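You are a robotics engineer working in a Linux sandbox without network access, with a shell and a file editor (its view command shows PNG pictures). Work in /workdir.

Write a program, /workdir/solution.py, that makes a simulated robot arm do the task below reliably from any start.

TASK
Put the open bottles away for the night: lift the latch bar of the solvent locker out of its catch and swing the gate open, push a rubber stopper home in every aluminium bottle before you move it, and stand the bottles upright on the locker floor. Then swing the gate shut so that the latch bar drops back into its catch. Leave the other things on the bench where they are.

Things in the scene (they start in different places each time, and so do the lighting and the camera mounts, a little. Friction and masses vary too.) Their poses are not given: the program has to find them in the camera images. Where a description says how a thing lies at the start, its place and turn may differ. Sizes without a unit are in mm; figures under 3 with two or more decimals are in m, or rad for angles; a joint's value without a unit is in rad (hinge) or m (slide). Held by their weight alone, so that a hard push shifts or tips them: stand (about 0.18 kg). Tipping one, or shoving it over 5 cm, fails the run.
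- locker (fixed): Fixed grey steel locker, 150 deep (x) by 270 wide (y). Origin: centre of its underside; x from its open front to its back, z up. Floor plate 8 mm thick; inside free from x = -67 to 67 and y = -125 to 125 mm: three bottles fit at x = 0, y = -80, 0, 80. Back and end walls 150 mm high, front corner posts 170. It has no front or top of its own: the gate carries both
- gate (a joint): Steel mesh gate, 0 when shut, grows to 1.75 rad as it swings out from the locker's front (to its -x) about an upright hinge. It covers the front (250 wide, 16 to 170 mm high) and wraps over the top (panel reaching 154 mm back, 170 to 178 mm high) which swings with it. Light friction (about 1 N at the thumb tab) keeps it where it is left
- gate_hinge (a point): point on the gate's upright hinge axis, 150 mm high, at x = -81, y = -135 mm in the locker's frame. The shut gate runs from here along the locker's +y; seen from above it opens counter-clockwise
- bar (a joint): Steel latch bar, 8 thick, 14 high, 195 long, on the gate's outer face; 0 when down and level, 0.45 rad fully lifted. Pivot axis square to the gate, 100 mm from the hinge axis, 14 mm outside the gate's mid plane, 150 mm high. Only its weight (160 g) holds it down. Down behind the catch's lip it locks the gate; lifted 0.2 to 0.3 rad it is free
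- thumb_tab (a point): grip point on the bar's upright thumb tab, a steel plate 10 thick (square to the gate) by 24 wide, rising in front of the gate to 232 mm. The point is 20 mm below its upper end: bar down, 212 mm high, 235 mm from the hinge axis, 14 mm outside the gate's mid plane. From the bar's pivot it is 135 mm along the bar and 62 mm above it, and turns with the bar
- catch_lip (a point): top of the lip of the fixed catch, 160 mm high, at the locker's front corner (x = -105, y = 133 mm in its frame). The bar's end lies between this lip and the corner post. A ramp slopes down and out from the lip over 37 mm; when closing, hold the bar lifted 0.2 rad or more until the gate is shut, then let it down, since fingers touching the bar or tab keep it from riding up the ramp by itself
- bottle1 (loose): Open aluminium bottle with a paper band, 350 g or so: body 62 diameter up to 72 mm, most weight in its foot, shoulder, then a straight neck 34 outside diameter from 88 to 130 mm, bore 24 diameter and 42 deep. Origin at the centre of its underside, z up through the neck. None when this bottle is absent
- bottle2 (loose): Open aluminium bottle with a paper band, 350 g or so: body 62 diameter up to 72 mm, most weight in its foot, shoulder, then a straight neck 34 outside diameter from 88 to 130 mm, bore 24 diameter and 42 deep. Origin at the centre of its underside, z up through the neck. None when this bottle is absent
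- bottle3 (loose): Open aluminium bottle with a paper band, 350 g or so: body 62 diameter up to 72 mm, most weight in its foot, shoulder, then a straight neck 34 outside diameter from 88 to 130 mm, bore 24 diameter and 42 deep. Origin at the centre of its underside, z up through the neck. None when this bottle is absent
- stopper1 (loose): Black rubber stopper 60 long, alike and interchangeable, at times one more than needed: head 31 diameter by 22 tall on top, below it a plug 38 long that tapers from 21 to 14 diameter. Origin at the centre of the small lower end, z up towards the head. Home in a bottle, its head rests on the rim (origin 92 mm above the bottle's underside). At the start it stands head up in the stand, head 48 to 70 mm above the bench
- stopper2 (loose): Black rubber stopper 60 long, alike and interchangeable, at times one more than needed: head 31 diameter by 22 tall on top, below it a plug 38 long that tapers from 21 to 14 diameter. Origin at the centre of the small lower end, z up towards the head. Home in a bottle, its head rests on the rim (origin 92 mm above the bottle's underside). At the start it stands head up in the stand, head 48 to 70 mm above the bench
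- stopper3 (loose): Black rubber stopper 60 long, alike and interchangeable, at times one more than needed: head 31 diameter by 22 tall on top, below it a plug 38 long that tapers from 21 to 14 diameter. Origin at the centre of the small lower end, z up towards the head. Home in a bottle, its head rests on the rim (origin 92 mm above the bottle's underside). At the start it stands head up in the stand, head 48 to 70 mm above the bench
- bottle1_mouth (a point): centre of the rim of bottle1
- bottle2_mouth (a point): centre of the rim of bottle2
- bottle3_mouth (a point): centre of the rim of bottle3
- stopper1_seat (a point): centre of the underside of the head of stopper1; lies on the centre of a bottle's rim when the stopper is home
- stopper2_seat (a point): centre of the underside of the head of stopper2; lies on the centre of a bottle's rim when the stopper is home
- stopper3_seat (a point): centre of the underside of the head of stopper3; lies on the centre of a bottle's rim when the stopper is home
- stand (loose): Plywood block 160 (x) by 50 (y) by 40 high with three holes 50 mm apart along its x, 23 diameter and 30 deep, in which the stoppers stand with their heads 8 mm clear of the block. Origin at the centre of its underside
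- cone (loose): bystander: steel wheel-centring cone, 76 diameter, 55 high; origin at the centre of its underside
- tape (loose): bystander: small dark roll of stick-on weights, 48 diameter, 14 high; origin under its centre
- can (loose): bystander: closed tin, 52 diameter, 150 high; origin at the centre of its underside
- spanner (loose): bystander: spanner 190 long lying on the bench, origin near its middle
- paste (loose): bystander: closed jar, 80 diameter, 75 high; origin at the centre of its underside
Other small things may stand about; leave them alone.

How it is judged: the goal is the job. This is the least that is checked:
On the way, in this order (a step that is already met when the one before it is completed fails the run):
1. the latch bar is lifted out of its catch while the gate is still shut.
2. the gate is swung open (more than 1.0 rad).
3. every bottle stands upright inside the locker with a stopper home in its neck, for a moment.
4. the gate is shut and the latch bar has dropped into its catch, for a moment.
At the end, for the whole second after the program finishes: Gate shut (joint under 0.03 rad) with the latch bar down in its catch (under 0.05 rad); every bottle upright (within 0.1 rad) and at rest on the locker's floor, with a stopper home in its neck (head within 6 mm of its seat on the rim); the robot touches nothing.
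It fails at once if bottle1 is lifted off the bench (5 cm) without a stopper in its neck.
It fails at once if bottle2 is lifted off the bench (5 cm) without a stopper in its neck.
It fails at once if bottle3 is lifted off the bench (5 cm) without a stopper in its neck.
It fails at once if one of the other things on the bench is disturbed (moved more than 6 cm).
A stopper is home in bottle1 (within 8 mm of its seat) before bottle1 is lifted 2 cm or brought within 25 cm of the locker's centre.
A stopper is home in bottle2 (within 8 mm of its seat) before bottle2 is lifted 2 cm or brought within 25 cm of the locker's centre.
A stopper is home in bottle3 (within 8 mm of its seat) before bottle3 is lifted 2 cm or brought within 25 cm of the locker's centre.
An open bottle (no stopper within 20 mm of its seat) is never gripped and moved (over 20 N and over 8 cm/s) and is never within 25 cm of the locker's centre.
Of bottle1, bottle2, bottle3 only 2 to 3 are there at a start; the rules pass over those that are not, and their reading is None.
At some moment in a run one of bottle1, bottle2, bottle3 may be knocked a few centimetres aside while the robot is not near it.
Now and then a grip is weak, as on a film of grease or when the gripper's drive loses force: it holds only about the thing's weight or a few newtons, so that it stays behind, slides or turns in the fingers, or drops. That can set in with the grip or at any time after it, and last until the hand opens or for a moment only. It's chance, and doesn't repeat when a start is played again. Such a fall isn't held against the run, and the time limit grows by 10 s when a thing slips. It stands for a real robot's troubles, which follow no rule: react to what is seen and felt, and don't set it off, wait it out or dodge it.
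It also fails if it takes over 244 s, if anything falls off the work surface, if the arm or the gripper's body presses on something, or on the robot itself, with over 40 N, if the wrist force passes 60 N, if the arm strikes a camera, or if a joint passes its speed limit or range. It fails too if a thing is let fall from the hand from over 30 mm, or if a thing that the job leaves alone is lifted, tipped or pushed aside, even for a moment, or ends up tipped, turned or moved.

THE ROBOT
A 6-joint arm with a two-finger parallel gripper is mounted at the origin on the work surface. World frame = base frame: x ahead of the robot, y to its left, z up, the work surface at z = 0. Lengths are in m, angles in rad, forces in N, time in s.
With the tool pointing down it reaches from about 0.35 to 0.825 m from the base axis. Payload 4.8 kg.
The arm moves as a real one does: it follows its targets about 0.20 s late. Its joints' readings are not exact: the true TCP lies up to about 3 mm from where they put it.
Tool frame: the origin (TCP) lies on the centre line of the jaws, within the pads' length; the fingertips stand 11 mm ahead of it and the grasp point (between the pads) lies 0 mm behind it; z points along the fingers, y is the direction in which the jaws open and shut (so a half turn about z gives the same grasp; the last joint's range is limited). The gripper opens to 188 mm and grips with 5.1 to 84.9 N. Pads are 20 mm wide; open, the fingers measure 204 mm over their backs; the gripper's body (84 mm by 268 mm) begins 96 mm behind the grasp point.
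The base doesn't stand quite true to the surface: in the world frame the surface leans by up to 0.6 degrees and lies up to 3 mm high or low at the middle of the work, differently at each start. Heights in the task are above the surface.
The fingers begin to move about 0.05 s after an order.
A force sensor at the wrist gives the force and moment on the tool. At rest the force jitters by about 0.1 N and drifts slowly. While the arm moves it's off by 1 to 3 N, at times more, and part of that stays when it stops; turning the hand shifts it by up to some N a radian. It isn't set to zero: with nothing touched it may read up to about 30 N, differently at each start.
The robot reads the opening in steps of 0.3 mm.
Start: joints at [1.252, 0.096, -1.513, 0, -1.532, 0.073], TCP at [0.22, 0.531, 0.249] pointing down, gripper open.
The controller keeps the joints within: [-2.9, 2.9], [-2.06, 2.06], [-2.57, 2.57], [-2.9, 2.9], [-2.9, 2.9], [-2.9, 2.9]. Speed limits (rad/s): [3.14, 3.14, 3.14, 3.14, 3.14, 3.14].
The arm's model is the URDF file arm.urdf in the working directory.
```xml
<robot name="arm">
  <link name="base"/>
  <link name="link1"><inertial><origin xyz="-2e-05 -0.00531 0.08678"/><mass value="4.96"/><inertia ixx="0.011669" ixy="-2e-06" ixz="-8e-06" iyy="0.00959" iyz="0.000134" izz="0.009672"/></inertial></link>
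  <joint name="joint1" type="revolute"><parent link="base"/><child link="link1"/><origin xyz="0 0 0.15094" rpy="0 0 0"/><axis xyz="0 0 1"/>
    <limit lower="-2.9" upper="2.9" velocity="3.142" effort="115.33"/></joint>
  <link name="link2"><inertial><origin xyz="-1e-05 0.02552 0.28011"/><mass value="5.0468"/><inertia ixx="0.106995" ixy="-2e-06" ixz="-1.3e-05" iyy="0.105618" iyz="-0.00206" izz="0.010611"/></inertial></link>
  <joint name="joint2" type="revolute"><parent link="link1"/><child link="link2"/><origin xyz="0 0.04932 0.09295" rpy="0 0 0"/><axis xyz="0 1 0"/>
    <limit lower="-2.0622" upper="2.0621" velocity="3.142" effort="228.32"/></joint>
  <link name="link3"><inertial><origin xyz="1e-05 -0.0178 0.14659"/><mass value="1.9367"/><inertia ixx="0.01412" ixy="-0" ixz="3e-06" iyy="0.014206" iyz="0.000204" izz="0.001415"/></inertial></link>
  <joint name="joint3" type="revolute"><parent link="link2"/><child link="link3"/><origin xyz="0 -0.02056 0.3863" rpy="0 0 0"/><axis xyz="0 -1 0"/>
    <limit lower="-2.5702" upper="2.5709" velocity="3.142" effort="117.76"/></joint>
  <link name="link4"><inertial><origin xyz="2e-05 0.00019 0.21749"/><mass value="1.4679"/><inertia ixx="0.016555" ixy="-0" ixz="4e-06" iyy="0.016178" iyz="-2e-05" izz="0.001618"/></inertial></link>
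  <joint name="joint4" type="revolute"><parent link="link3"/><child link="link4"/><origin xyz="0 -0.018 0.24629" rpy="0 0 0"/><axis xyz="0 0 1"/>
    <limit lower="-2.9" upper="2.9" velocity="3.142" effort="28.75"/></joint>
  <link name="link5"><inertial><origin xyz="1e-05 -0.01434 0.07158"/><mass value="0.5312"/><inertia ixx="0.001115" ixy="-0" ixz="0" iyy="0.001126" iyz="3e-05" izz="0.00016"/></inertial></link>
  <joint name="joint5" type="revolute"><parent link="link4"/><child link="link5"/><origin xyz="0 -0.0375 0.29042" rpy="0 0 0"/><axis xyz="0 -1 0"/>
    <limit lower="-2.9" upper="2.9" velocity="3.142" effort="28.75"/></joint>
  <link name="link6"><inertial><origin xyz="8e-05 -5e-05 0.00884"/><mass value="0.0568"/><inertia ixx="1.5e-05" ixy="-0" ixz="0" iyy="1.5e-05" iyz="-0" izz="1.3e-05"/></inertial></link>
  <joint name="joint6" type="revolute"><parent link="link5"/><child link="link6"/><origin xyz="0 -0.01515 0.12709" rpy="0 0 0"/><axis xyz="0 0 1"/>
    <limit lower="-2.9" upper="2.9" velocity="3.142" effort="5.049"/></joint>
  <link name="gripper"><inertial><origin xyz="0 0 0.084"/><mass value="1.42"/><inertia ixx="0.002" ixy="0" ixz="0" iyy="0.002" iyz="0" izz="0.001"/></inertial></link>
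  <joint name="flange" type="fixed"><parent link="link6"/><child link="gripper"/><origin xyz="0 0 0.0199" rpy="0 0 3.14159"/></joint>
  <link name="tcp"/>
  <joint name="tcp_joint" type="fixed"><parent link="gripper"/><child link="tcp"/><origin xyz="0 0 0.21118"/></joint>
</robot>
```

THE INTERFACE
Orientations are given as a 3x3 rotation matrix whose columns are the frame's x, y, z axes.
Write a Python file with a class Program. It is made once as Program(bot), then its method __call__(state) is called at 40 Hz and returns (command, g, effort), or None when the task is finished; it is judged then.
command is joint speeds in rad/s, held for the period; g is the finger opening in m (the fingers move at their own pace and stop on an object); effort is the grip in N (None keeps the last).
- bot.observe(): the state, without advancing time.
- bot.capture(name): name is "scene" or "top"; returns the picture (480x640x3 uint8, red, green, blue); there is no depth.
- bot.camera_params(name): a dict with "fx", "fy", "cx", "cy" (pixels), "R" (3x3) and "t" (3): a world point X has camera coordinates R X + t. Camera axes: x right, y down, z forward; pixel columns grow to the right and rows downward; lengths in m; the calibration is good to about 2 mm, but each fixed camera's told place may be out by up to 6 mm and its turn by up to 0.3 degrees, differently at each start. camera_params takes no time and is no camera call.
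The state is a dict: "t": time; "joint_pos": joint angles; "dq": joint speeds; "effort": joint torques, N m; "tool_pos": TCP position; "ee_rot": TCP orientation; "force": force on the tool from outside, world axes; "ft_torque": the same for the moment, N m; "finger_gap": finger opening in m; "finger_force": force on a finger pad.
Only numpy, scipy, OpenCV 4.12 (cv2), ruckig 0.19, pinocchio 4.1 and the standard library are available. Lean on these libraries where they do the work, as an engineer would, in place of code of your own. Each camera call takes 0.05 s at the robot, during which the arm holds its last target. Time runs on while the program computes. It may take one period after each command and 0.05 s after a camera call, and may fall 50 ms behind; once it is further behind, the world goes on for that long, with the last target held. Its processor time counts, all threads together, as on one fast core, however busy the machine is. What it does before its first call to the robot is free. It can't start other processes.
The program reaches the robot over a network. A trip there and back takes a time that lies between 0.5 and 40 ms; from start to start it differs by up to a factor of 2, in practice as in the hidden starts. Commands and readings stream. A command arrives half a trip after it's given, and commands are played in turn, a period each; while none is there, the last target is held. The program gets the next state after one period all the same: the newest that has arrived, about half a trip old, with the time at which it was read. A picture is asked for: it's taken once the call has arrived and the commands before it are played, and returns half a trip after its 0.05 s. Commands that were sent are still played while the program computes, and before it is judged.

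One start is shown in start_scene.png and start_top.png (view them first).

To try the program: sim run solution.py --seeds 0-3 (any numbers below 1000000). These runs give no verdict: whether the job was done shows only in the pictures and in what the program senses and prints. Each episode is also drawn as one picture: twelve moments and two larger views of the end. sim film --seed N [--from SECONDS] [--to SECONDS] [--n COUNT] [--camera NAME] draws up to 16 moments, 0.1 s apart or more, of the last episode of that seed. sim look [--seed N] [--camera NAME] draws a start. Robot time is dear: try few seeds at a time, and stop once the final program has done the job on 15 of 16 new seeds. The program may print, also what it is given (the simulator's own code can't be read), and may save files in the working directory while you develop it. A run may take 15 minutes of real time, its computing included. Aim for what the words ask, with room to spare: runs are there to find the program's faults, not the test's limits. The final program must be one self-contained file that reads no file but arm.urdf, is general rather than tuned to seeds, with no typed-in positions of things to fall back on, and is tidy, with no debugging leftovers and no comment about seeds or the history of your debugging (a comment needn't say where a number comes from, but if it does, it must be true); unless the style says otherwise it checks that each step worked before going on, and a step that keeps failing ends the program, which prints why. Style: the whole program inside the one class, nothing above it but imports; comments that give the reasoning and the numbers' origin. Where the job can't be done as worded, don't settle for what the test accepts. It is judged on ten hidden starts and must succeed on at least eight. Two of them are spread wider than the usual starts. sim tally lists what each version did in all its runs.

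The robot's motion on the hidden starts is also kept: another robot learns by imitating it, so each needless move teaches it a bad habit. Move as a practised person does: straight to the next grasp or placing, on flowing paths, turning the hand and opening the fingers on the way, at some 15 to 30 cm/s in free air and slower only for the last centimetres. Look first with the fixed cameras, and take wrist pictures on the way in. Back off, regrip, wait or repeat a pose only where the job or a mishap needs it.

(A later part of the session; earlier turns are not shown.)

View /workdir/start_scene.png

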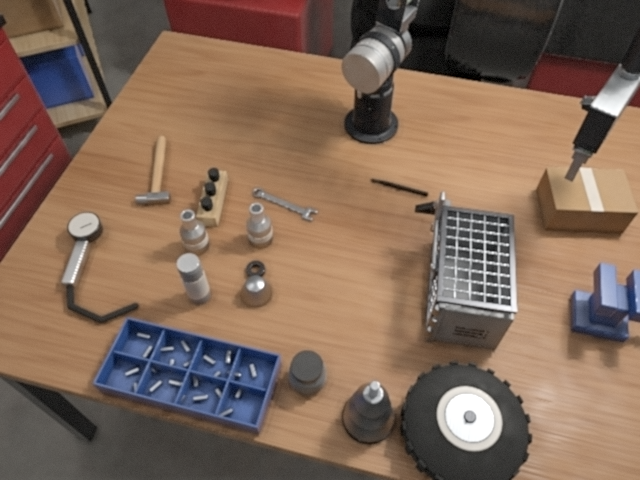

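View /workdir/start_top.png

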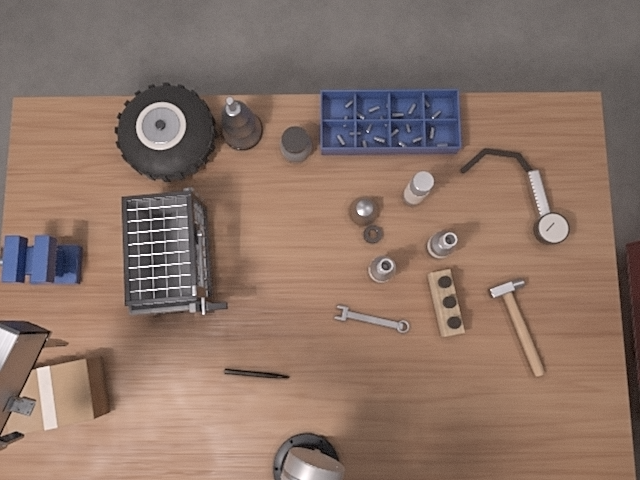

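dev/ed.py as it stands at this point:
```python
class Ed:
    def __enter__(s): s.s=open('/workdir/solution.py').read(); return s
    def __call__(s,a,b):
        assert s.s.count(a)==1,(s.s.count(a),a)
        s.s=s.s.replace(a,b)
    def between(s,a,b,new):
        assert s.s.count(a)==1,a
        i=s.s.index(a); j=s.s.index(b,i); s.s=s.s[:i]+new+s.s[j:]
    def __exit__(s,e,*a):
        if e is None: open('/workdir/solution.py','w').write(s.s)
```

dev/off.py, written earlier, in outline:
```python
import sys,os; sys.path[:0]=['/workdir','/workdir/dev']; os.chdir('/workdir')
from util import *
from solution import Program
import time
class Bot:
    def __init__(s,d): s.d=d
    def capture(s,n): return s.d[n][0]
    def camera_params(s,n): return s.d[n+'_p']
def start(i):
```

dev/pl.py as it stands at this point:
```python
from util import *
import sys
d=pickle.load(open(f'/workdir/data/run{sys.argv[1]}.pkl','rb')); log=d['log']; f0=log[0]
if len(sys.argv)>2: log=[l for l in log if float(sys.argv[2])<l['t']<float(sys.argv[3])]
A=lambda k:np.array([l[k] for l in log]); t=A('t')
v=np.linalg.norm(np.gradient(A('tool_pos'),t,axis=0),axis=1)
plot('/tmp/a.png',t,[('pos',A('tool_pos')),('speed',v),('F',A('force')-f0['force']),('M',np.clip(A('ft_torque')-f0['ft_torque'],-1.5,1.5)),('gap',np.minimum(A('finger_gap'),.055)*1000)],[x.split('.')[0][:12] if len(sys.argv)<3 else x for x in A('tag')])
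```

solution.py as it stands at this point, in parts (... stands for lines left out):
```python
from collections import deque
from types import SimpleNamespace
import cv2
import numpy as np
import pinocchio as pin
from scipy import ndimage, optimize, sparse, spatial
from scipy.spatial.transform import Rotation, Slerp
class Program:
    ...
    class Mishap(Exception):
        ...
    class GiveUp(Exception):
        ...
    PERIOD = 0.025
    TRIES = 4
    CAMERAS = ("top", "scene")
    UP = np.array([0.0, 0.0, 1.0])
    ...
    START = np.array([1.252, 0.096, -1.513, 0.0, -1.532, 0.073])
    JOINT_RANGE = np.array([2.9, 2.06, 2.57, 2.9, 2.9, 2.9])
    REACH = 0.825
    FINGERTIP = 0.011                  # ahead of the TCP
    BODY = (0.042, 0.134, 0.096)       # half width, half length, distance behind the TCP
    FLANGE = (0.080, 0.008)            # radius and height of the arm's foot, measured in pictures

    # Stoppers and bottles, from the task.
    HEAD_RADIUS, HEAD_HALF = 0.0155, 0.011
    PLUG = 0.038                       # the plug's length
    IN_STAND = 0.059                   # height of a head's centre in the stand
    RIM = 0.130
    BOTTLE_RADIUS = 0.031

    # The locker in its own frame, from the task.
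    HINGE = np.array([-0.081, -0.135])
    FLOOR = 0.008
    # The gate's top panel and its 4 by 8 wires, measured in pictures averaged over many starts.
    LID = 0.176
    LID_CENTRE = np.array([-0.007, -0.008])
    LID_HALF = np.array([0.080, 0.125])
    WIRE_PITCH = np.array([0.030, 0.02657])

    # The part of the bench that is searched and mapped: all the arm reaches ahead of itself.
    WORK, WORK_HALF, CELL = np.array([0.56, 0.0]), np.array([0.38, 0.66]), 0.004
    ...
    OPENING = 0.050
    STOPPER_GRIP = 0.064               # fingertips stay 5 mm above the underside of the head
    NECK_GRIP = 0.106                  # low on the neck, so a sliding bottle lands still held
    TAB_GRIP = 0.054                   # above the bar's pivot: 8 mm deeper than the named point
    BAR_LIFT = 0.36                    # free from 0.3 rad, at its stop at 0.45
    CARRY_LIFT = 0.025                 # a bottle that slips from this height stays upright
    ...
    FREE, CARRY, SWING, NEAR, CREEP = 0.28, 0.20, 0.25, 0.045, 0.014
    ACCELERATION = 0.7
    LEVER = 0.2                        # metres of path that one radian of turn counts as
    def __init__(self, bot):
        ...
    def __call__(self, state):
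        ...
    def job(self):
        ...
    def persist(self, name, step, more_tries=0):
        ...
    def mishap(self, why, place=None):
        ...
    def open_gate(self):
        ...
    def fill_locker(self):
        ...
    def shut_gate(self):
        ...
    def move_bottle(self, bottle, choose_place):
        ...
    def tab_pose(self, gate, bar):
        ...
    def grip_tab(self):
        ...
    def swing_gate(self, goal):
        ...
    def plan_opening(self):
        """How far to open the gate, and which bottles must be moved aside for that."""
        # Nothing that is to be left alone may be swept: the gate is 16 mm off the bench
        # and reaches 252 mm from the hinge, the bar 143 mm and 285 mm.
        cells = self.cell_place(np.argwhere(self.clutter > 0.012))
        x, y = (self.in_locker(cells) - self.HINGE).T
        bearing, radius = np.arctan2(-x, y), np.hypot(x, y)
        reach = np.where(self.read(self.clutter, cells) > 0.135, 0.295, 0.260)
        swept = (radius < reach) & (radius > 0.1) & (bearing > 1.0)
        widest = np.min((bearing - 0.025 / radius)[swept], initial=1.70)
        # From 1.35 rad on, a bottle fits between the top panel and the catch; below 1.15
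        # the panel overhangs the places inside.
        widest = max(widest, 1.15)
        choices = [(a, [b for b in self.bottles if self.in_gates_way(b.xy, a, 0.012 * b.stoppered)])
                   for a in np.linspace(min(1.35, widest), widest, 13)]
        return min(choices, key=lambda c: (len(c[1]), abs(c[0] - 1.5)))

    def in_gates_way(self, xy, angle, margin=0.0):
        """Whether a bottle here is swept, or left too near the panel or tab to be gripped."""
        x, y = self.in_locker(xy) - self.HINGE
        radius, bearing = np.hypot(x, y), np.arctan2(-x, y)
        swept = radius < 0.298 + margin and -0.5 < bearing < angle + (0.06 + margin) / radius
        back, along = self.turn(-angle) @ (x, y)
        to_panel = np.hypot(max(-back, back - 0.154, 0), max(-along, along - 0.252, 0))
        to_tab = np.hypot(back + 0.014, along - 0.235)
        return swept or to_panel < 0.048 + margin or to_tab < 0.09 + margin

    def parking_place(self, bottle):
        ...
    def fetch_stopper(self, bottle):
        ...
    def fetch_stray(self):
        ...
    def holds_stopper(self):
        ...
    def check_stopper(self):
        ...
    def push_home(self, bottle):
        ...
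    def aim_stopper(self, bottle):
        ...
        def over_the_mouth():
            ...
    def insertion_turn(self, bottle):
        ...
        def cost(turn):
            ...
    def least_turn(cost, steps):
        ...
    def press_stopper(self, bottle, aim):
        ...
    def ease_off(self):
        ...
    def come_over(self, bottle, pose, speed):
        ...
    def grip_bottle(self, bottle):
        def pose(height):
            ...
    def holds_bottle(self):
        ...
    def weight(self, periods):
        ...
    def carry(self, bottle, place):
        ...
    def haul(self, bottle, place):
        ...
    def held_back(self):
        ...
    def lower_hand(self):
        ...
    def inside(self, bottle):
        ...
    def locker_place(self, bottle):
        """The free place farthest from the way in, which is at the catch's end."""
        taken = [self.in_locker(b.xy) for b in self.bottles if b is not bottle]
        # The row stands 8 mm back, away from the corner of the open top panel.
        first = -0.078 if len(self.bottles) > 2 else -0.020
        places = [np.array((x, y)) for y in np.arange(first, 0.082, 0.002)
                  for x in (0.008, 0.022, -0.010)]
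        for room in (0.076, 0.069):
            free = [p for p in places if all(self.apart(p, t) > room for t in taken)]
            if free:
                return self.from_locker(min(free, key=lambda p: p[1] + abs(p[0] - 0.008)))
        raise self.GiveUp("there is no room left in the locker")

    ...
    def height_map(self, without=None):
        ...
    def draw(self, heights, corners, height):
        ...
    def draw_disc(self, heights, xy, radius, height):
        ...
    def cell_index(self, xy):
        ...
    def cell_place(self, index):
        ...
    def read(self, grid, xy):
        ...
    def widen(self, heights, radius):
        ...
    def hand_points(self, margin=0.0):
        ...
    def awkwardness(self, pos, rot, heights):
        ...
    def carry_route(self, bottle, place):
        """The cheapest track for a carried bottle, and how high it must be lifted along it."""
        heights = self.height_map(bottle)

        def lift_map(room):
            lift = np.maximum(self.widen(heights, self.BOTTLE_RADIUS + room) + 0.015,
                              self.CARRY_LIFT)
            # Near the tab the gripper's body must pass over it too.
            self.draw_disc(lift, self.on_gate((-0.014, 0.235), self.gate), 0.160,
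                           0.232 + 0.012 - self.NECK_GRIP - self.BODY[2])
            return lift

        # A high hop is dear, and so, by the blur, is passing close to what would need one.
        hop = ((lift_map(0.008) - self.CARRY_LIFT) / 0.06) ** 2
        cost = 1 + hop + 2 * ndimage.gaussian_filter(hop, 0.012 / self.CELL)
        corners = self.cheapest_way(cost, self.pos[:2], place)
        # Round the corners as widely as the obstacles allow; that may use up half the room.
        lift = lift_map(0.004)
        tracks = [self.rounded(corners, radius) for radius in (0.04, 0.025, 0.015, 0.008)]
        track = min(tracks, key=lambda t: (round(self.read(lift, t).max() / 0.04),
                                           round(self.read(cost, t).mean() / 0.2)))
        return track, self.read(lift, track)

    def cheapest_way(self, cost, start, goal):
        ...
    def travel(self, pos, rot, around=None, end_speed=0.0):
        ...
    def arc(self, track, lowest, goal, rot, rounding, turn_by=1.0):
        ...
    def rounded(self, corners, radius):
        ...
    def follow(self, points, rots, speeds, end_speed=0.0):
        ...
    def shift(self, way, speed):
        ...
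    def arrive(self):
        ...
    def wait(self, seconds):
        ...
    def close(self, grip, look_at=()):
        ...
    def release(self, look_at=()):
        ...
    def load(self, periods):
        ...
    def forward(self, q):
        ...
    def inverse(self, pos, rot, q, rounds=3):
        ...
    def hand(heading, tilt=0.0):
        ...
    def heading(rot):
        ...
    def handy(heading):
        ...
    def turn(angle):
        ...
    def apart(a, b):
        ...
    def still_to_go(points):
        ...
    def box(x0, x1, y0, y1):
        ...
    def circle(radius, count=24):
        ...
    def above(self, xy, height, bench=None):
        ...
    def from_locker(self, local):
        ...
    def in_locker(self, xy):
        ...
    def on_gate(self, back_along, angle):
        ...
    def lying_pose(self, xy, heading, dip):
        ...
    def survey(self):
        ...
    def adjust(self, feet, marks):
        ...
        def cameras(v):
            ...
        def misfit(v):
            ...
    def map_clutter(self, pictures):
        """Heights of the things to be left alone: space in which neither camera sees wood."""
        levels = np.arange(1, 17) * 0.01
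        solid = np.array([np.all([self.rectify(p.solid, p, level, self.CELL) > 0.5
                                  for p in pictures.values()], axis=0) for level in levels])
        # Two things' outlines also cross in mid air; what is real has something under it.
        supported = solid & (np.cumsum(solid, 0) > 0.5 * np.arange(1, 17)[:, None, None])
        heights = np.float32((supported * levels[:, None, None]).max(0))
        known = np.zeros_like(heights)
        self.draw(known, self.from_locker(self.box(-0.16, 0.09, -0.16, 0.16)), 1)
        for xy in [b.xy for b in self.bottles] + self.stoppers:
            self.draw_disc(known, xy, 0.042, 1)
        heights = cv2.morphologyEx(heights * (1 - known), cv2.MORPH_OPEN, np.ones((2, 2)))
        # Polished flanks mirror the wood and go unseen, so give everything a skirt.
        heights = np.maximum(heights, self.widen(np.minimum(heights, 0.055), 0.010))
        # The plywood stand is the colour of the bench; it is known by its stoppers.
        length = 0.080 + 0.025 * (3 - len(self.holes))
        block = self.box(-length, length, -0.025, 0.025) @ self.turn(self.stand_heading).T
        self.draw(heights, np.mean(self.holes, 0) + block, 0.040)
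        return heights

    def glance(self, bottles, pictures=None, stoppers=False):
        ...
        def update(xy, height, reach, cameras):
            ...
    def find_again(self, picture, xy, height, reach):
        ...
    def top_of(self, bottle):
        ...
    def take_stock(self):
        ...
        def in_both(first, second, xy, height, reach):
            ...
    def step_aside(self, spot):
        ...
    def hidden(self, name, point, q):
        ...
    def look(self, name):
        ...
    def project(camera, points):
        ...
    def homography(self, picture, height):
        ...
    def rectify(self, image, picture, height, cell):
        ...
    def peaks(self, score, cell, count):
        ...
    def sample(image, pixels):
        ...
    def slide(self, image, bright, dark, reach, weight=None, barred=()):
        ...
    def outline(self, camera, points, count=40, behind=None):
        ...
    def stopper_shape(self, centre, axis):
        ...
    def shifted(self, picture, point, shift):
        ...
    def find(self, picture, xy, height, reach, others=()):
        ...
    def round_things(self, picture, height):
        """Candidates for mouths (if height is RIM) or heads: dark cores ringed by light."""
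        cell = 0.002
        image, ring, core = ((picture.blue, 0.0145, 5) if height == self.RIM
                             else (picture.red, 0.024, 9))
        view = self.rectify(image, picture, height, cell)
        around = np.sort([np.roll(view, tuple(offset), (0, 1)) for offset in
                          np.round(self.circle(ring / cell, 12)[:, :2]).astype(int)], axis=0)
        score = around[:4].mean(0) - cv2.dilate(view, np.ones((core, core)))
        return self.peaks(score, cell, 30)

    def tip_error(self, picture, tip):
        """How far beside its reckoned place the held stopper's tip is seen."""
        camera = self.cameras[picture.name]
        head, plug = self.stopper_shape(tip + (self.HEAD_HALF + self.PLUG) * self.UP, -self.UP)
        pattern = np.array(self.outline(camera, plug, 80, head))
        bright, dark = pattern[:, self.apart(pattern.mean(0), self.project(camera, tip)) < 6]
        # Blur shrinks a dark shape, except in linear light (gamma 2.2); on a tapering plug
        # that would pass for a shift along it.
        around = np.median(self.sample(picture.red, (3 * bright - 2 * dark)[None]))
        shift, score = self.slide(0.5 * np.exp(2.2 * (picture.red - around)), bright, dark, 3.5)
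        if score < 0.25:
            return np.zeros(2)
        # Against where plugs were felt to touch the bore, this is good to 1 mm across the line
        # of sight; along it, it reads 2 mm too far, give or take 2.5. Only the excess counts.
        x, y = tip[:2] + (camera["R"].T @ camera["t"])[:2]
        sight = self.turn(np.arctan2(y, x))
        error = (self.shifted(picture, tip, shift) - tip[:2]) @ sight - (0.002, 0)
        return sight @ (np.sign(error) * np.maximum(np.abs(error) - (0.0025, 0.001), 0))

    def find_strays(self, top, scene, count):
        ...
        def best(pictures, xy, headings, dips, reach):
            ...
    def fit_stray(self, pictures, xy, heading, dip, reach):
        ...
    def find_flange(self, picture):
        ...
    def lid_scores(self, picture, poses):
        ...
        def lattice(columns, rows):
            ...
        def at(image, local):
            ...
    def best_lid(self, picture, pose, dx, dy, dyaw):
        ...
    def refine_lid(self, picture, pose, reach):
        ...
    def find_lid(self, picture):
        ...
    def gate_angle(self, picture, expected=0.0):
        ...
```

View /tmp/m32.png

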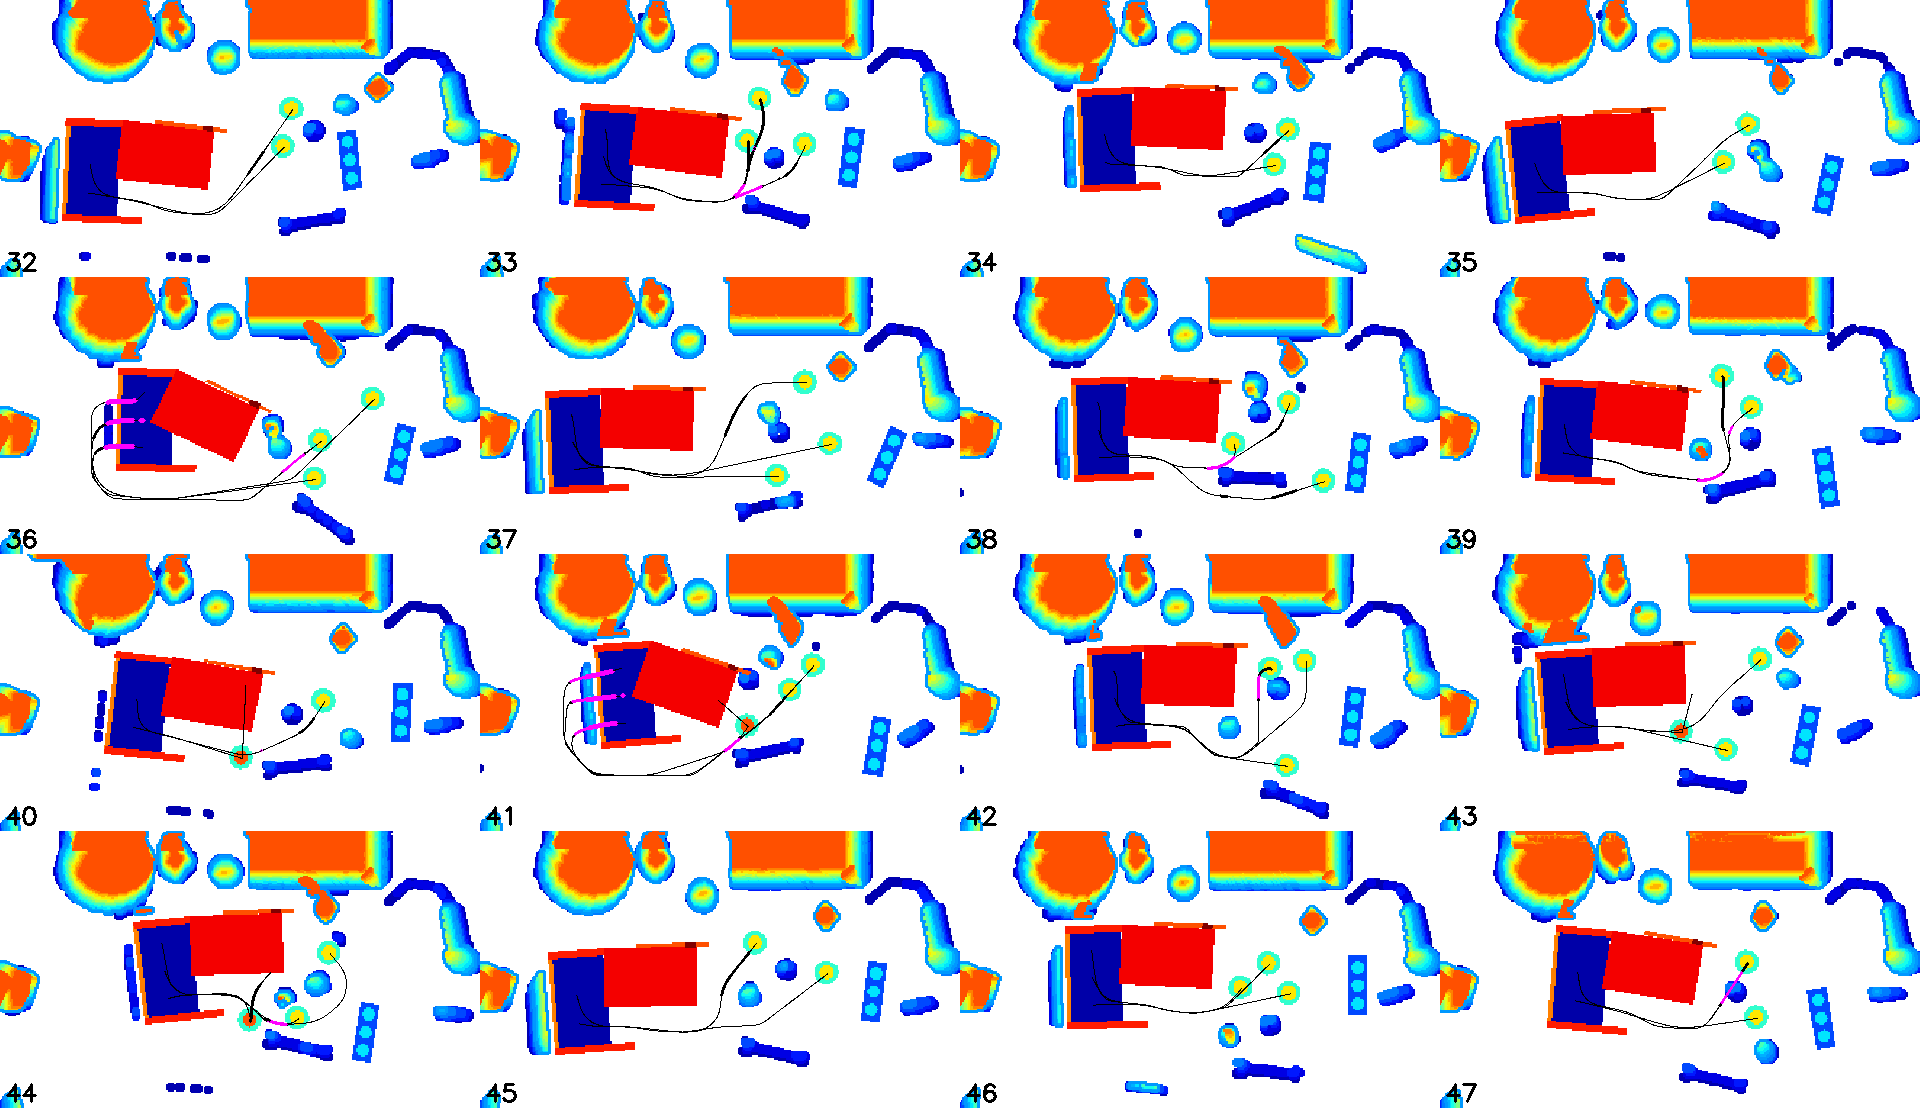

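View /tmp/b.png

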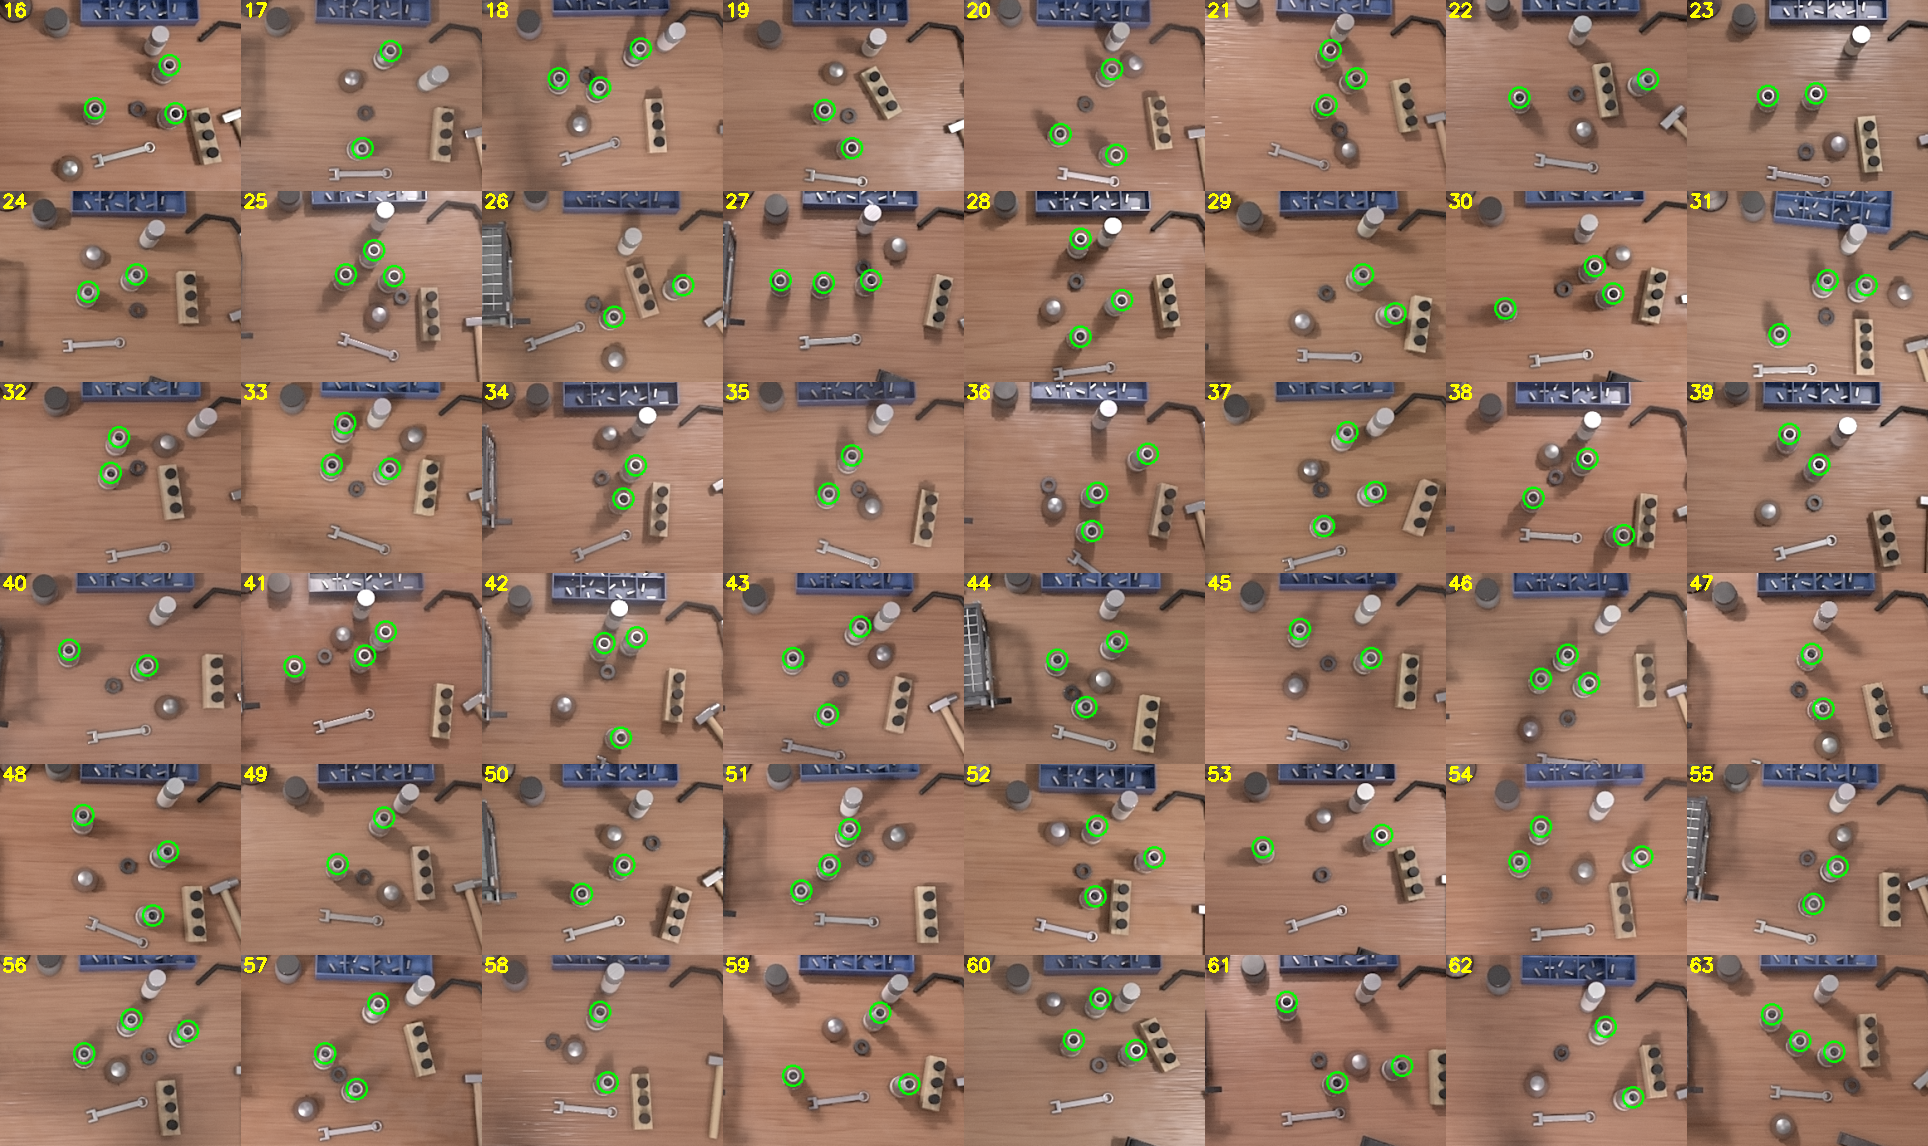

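```bash
cd /workdir/dev; python3 - <<'E'
from ed import Ed
with Ed() as rep:
    rep('''        # The plywood stand is''','''        # Outlines make flat things too tall, and the gate does clear the 14 mm roll of weights.
        roll = self.find_roll(pictures["top"])
        if roll is not None:
            self.draw_disc(heights, roll, 0.026, self.ROLL)
            near = np.zeros_like(heights)
            self.draw_disc(near, roll, 0.040, 1)
            heights[near > 0] = np.minimum(heights[near > 0], self.ROLL)
        # The plywood stand is''')
    rep('''    BOTTLE_RADIUS = 0.031
''','''    BOTTLE_RADIUS = 0.031
    ROLL = 0.014                       # height of the roll of weights
''')
    rep('''    def tip_error(''','''    def find_roll(self, picture):
        """Place of the roll of weights: a dark ring, 48 mm across, with wood in and around it."""
        cell = 0.002
        view = self.rectify(picture.red, picture, self.ROLL, cell)
        outside, ring, hole = (self.around(view, radius / cell) for radius in (0.030, 0.018, 0.003))
        wood = 1 - self.rectify(picture.grey, picture, self.ROLL, cell)
        score = wood * (np.minimum(np.median(outside, 0), hole.mean(0)) - ring[-4:].mean(0))
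        places = self.peaks(score, cell, 1)
        row, column = np.round((places[0] - self.WORK + self.WORK_HALF) / cell).astype(int)
        self.dbg = score[row, column], self.peaks(score, cell, 2), score
        return places[0] if score[row, column] > 0.1 else None

    def around(self, view, radius):
        """For each cell the values at 12 points round it, in rising order."""
        offsets = np.round(self.circle(radius, 12)[:, :2]).astype(int)
        return np.sort([np.roll(view, tuple(offset), (0, 1)) for offset in offsets], axis=0)

    def tip_error(''')
    rep('''        around = np.sort([np.roll(view, tuple(offset), (0, 1)) for offset in
                          np.round(self.circle(ring / cell, 12)[:, :2]).astype(int)], axis=0)
        score = around[:4].mean(0) - cv2.dilate''','''        score = self.around(view, ring / cell)[:4].mean(0) - cv2.dilate''')
    rep("self.clutter > 0.012","self.clutter > 0.015")
    rep('''        # From 1.35 rad on, a bottle fits between the top panel and the catch; below 1.15
        # the panel overhangs the places inside.
        widest = max(widest, 1.15)''','''        # The task asks for more than 1 rad. From 1.35 rad on, a bottle fits between the top
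        # panel and the catch; with less it has to be lifted in over the top.
        widest = max(widest, 1.08)''')
    rep('''        back, along = self.turn(-angle) @ (x, y)
        to_panel = np.hypot(max(-back, back - 0.154, 0), max(-along, along - 0.252, 0))
        to_tab = np.hypot(back + 0.014, along - 0.235)
        return swept or to_panel < 0.048 + margin or to_tab < 0.09 + margin
''','''        return (swept or self.to_panel(xy, angle) < 0.048 + margin
                or self.apart(xy, self.on_gate(self.TAB, angle)) < 0.09 + margin)

    def to_panel(self, xy, angle):
        back, along = self.turn(-angle) @ (self.in_locker(xy) - self.HINGE)
        return np.hypot(max(-back, back - 0.154, 0), max(-along, along - 0.252, 0))
''')
    rep("self.on_gate((-0.014, 0.235), self.gate)","self.on_gate(self.TAB, self.gate)")
    rep('''    FLOOR = 0.008
''','''    TAB = (-0.014, 0.235)              # behind the gate's mid plane, and along it from the hinge
    FLOOR = 0.008
''')
    rep('''                  for x in (0.008, 0.022, -0.010)]
''','''                  for x in (0.008, 0.018, 0.028, -0.010)]
        places = [p for p in places if self.to_panel(self.from_locker(p), self.gate) > 0.040]
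''')
    rep('''        return track, self.read(lift, track)
''','''        if self.read(lift, track).max() > self.RIM:
            # There is no low way, so go straight over everything.
            track = np.linspace(self.pos[:2], place, 200)
        return track, self.read(lift, track)
''')
E
python3 - <<'E'
from off import *
T=[];F=[];tr=[]
for i in range(64):
    p=start(i); s,pk,sc=p.dbg; k=np.round((pk[1]-p.WORK+p.WORK_HALF)/.002).astype(int)
    im=load(i)['top'][0]; t=ortho(im,p.cameras['top'],.014,pk[0][0]-.04999,pk[0][0]+.05,pk[0][1]-.04999,pk[0][1]+.05,.001)[:100,:100].copy()
    cv2.putText(t,'%d %.2f %.2f'%(i,s,sc[tuple(k)]),(0,10),0,.38,(0,255,0)); T.append(t)
    P={n:p.look(n) for n in p.CAMERAS}
    for h,known in((p.RIM,[b.xy for b in p.bottles]),(p.IN_STAND,p.stoppers)):
        for r,xy in enumerate(p.round_things(P['top'],h)):
            if p.apart(xy,p.locker)<.22: continue
            a,b=p.find(P['top'],xy,h,.004)[1],p.find(P['scene'],xy,h,.012)[1]
            (tr if p.apart(known,xy).min()<.008 else F).append((h,round(float(a),2),round(float(b),2),i,r))
save('/tmp/a.png',cv2.resize(np.vstack([np.hstack(T[k:k+16]) for k in range(0,64,16)]),None,fx=1.2,fy=1.2))
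for h in(.13,.059):
    print(h,'true low top',sorted([x[1:] for x in tr if x[0]==h])[:3],'low scene',sorted([x[1:] for x in tr if x[0]==h],key=lambda x:x[1])[:3],'rank',max(x[4] for x in tr if x[0]==h))
    print('   false',sorted([x[1:] for x in F if x[0]==h])[-8:])
E
```

View /tmp/a.png

```text
0.13 true low top [(0.84, 0.28, 55, 7), (0.86, 0.42, 45, 2), (0.86, 0.51, 46, 2)] low scene [(0.87, 0.27, 22, 1), (0.84, 0.28, 55, 7), (0.98, 0.29, 59, 0)] rank 7
   false [(0.45, 0.33, 4, 10), (0.47, 0.0, 28, 4), (0.47, 0.2, 53, 19), (0.48, 0.06, 34, 3), (0.49, 0.16, 39, 10), (0.5, 0.17, 27, 7), (0.54, 0.06, 41, 6), (0.55, 0.15, 28, 23)]
0.059 true low top [(0.56, 0.64, 46, 3), (0.59, 0.64, 54, 3), (0.61, 0.67, 46, 2)] low scene [(0.85, 0.41, 48, 0), (0.81, 0.45, 48, 1), (0.74, 0.46, 26, 1)] rank 3
   false [(0.46, 0.1, 36, 4), (0.46, 0.14, 31, 4), (0.46, 0.17, 11, 5), (0.47, 0.01, 24, 4), (0.47, 0.02, 55, 3), (0.47, 0.09, 46, 0), (0.51, 0.02, 1, 3), (0.51, 0.51, 53, 4)]
```

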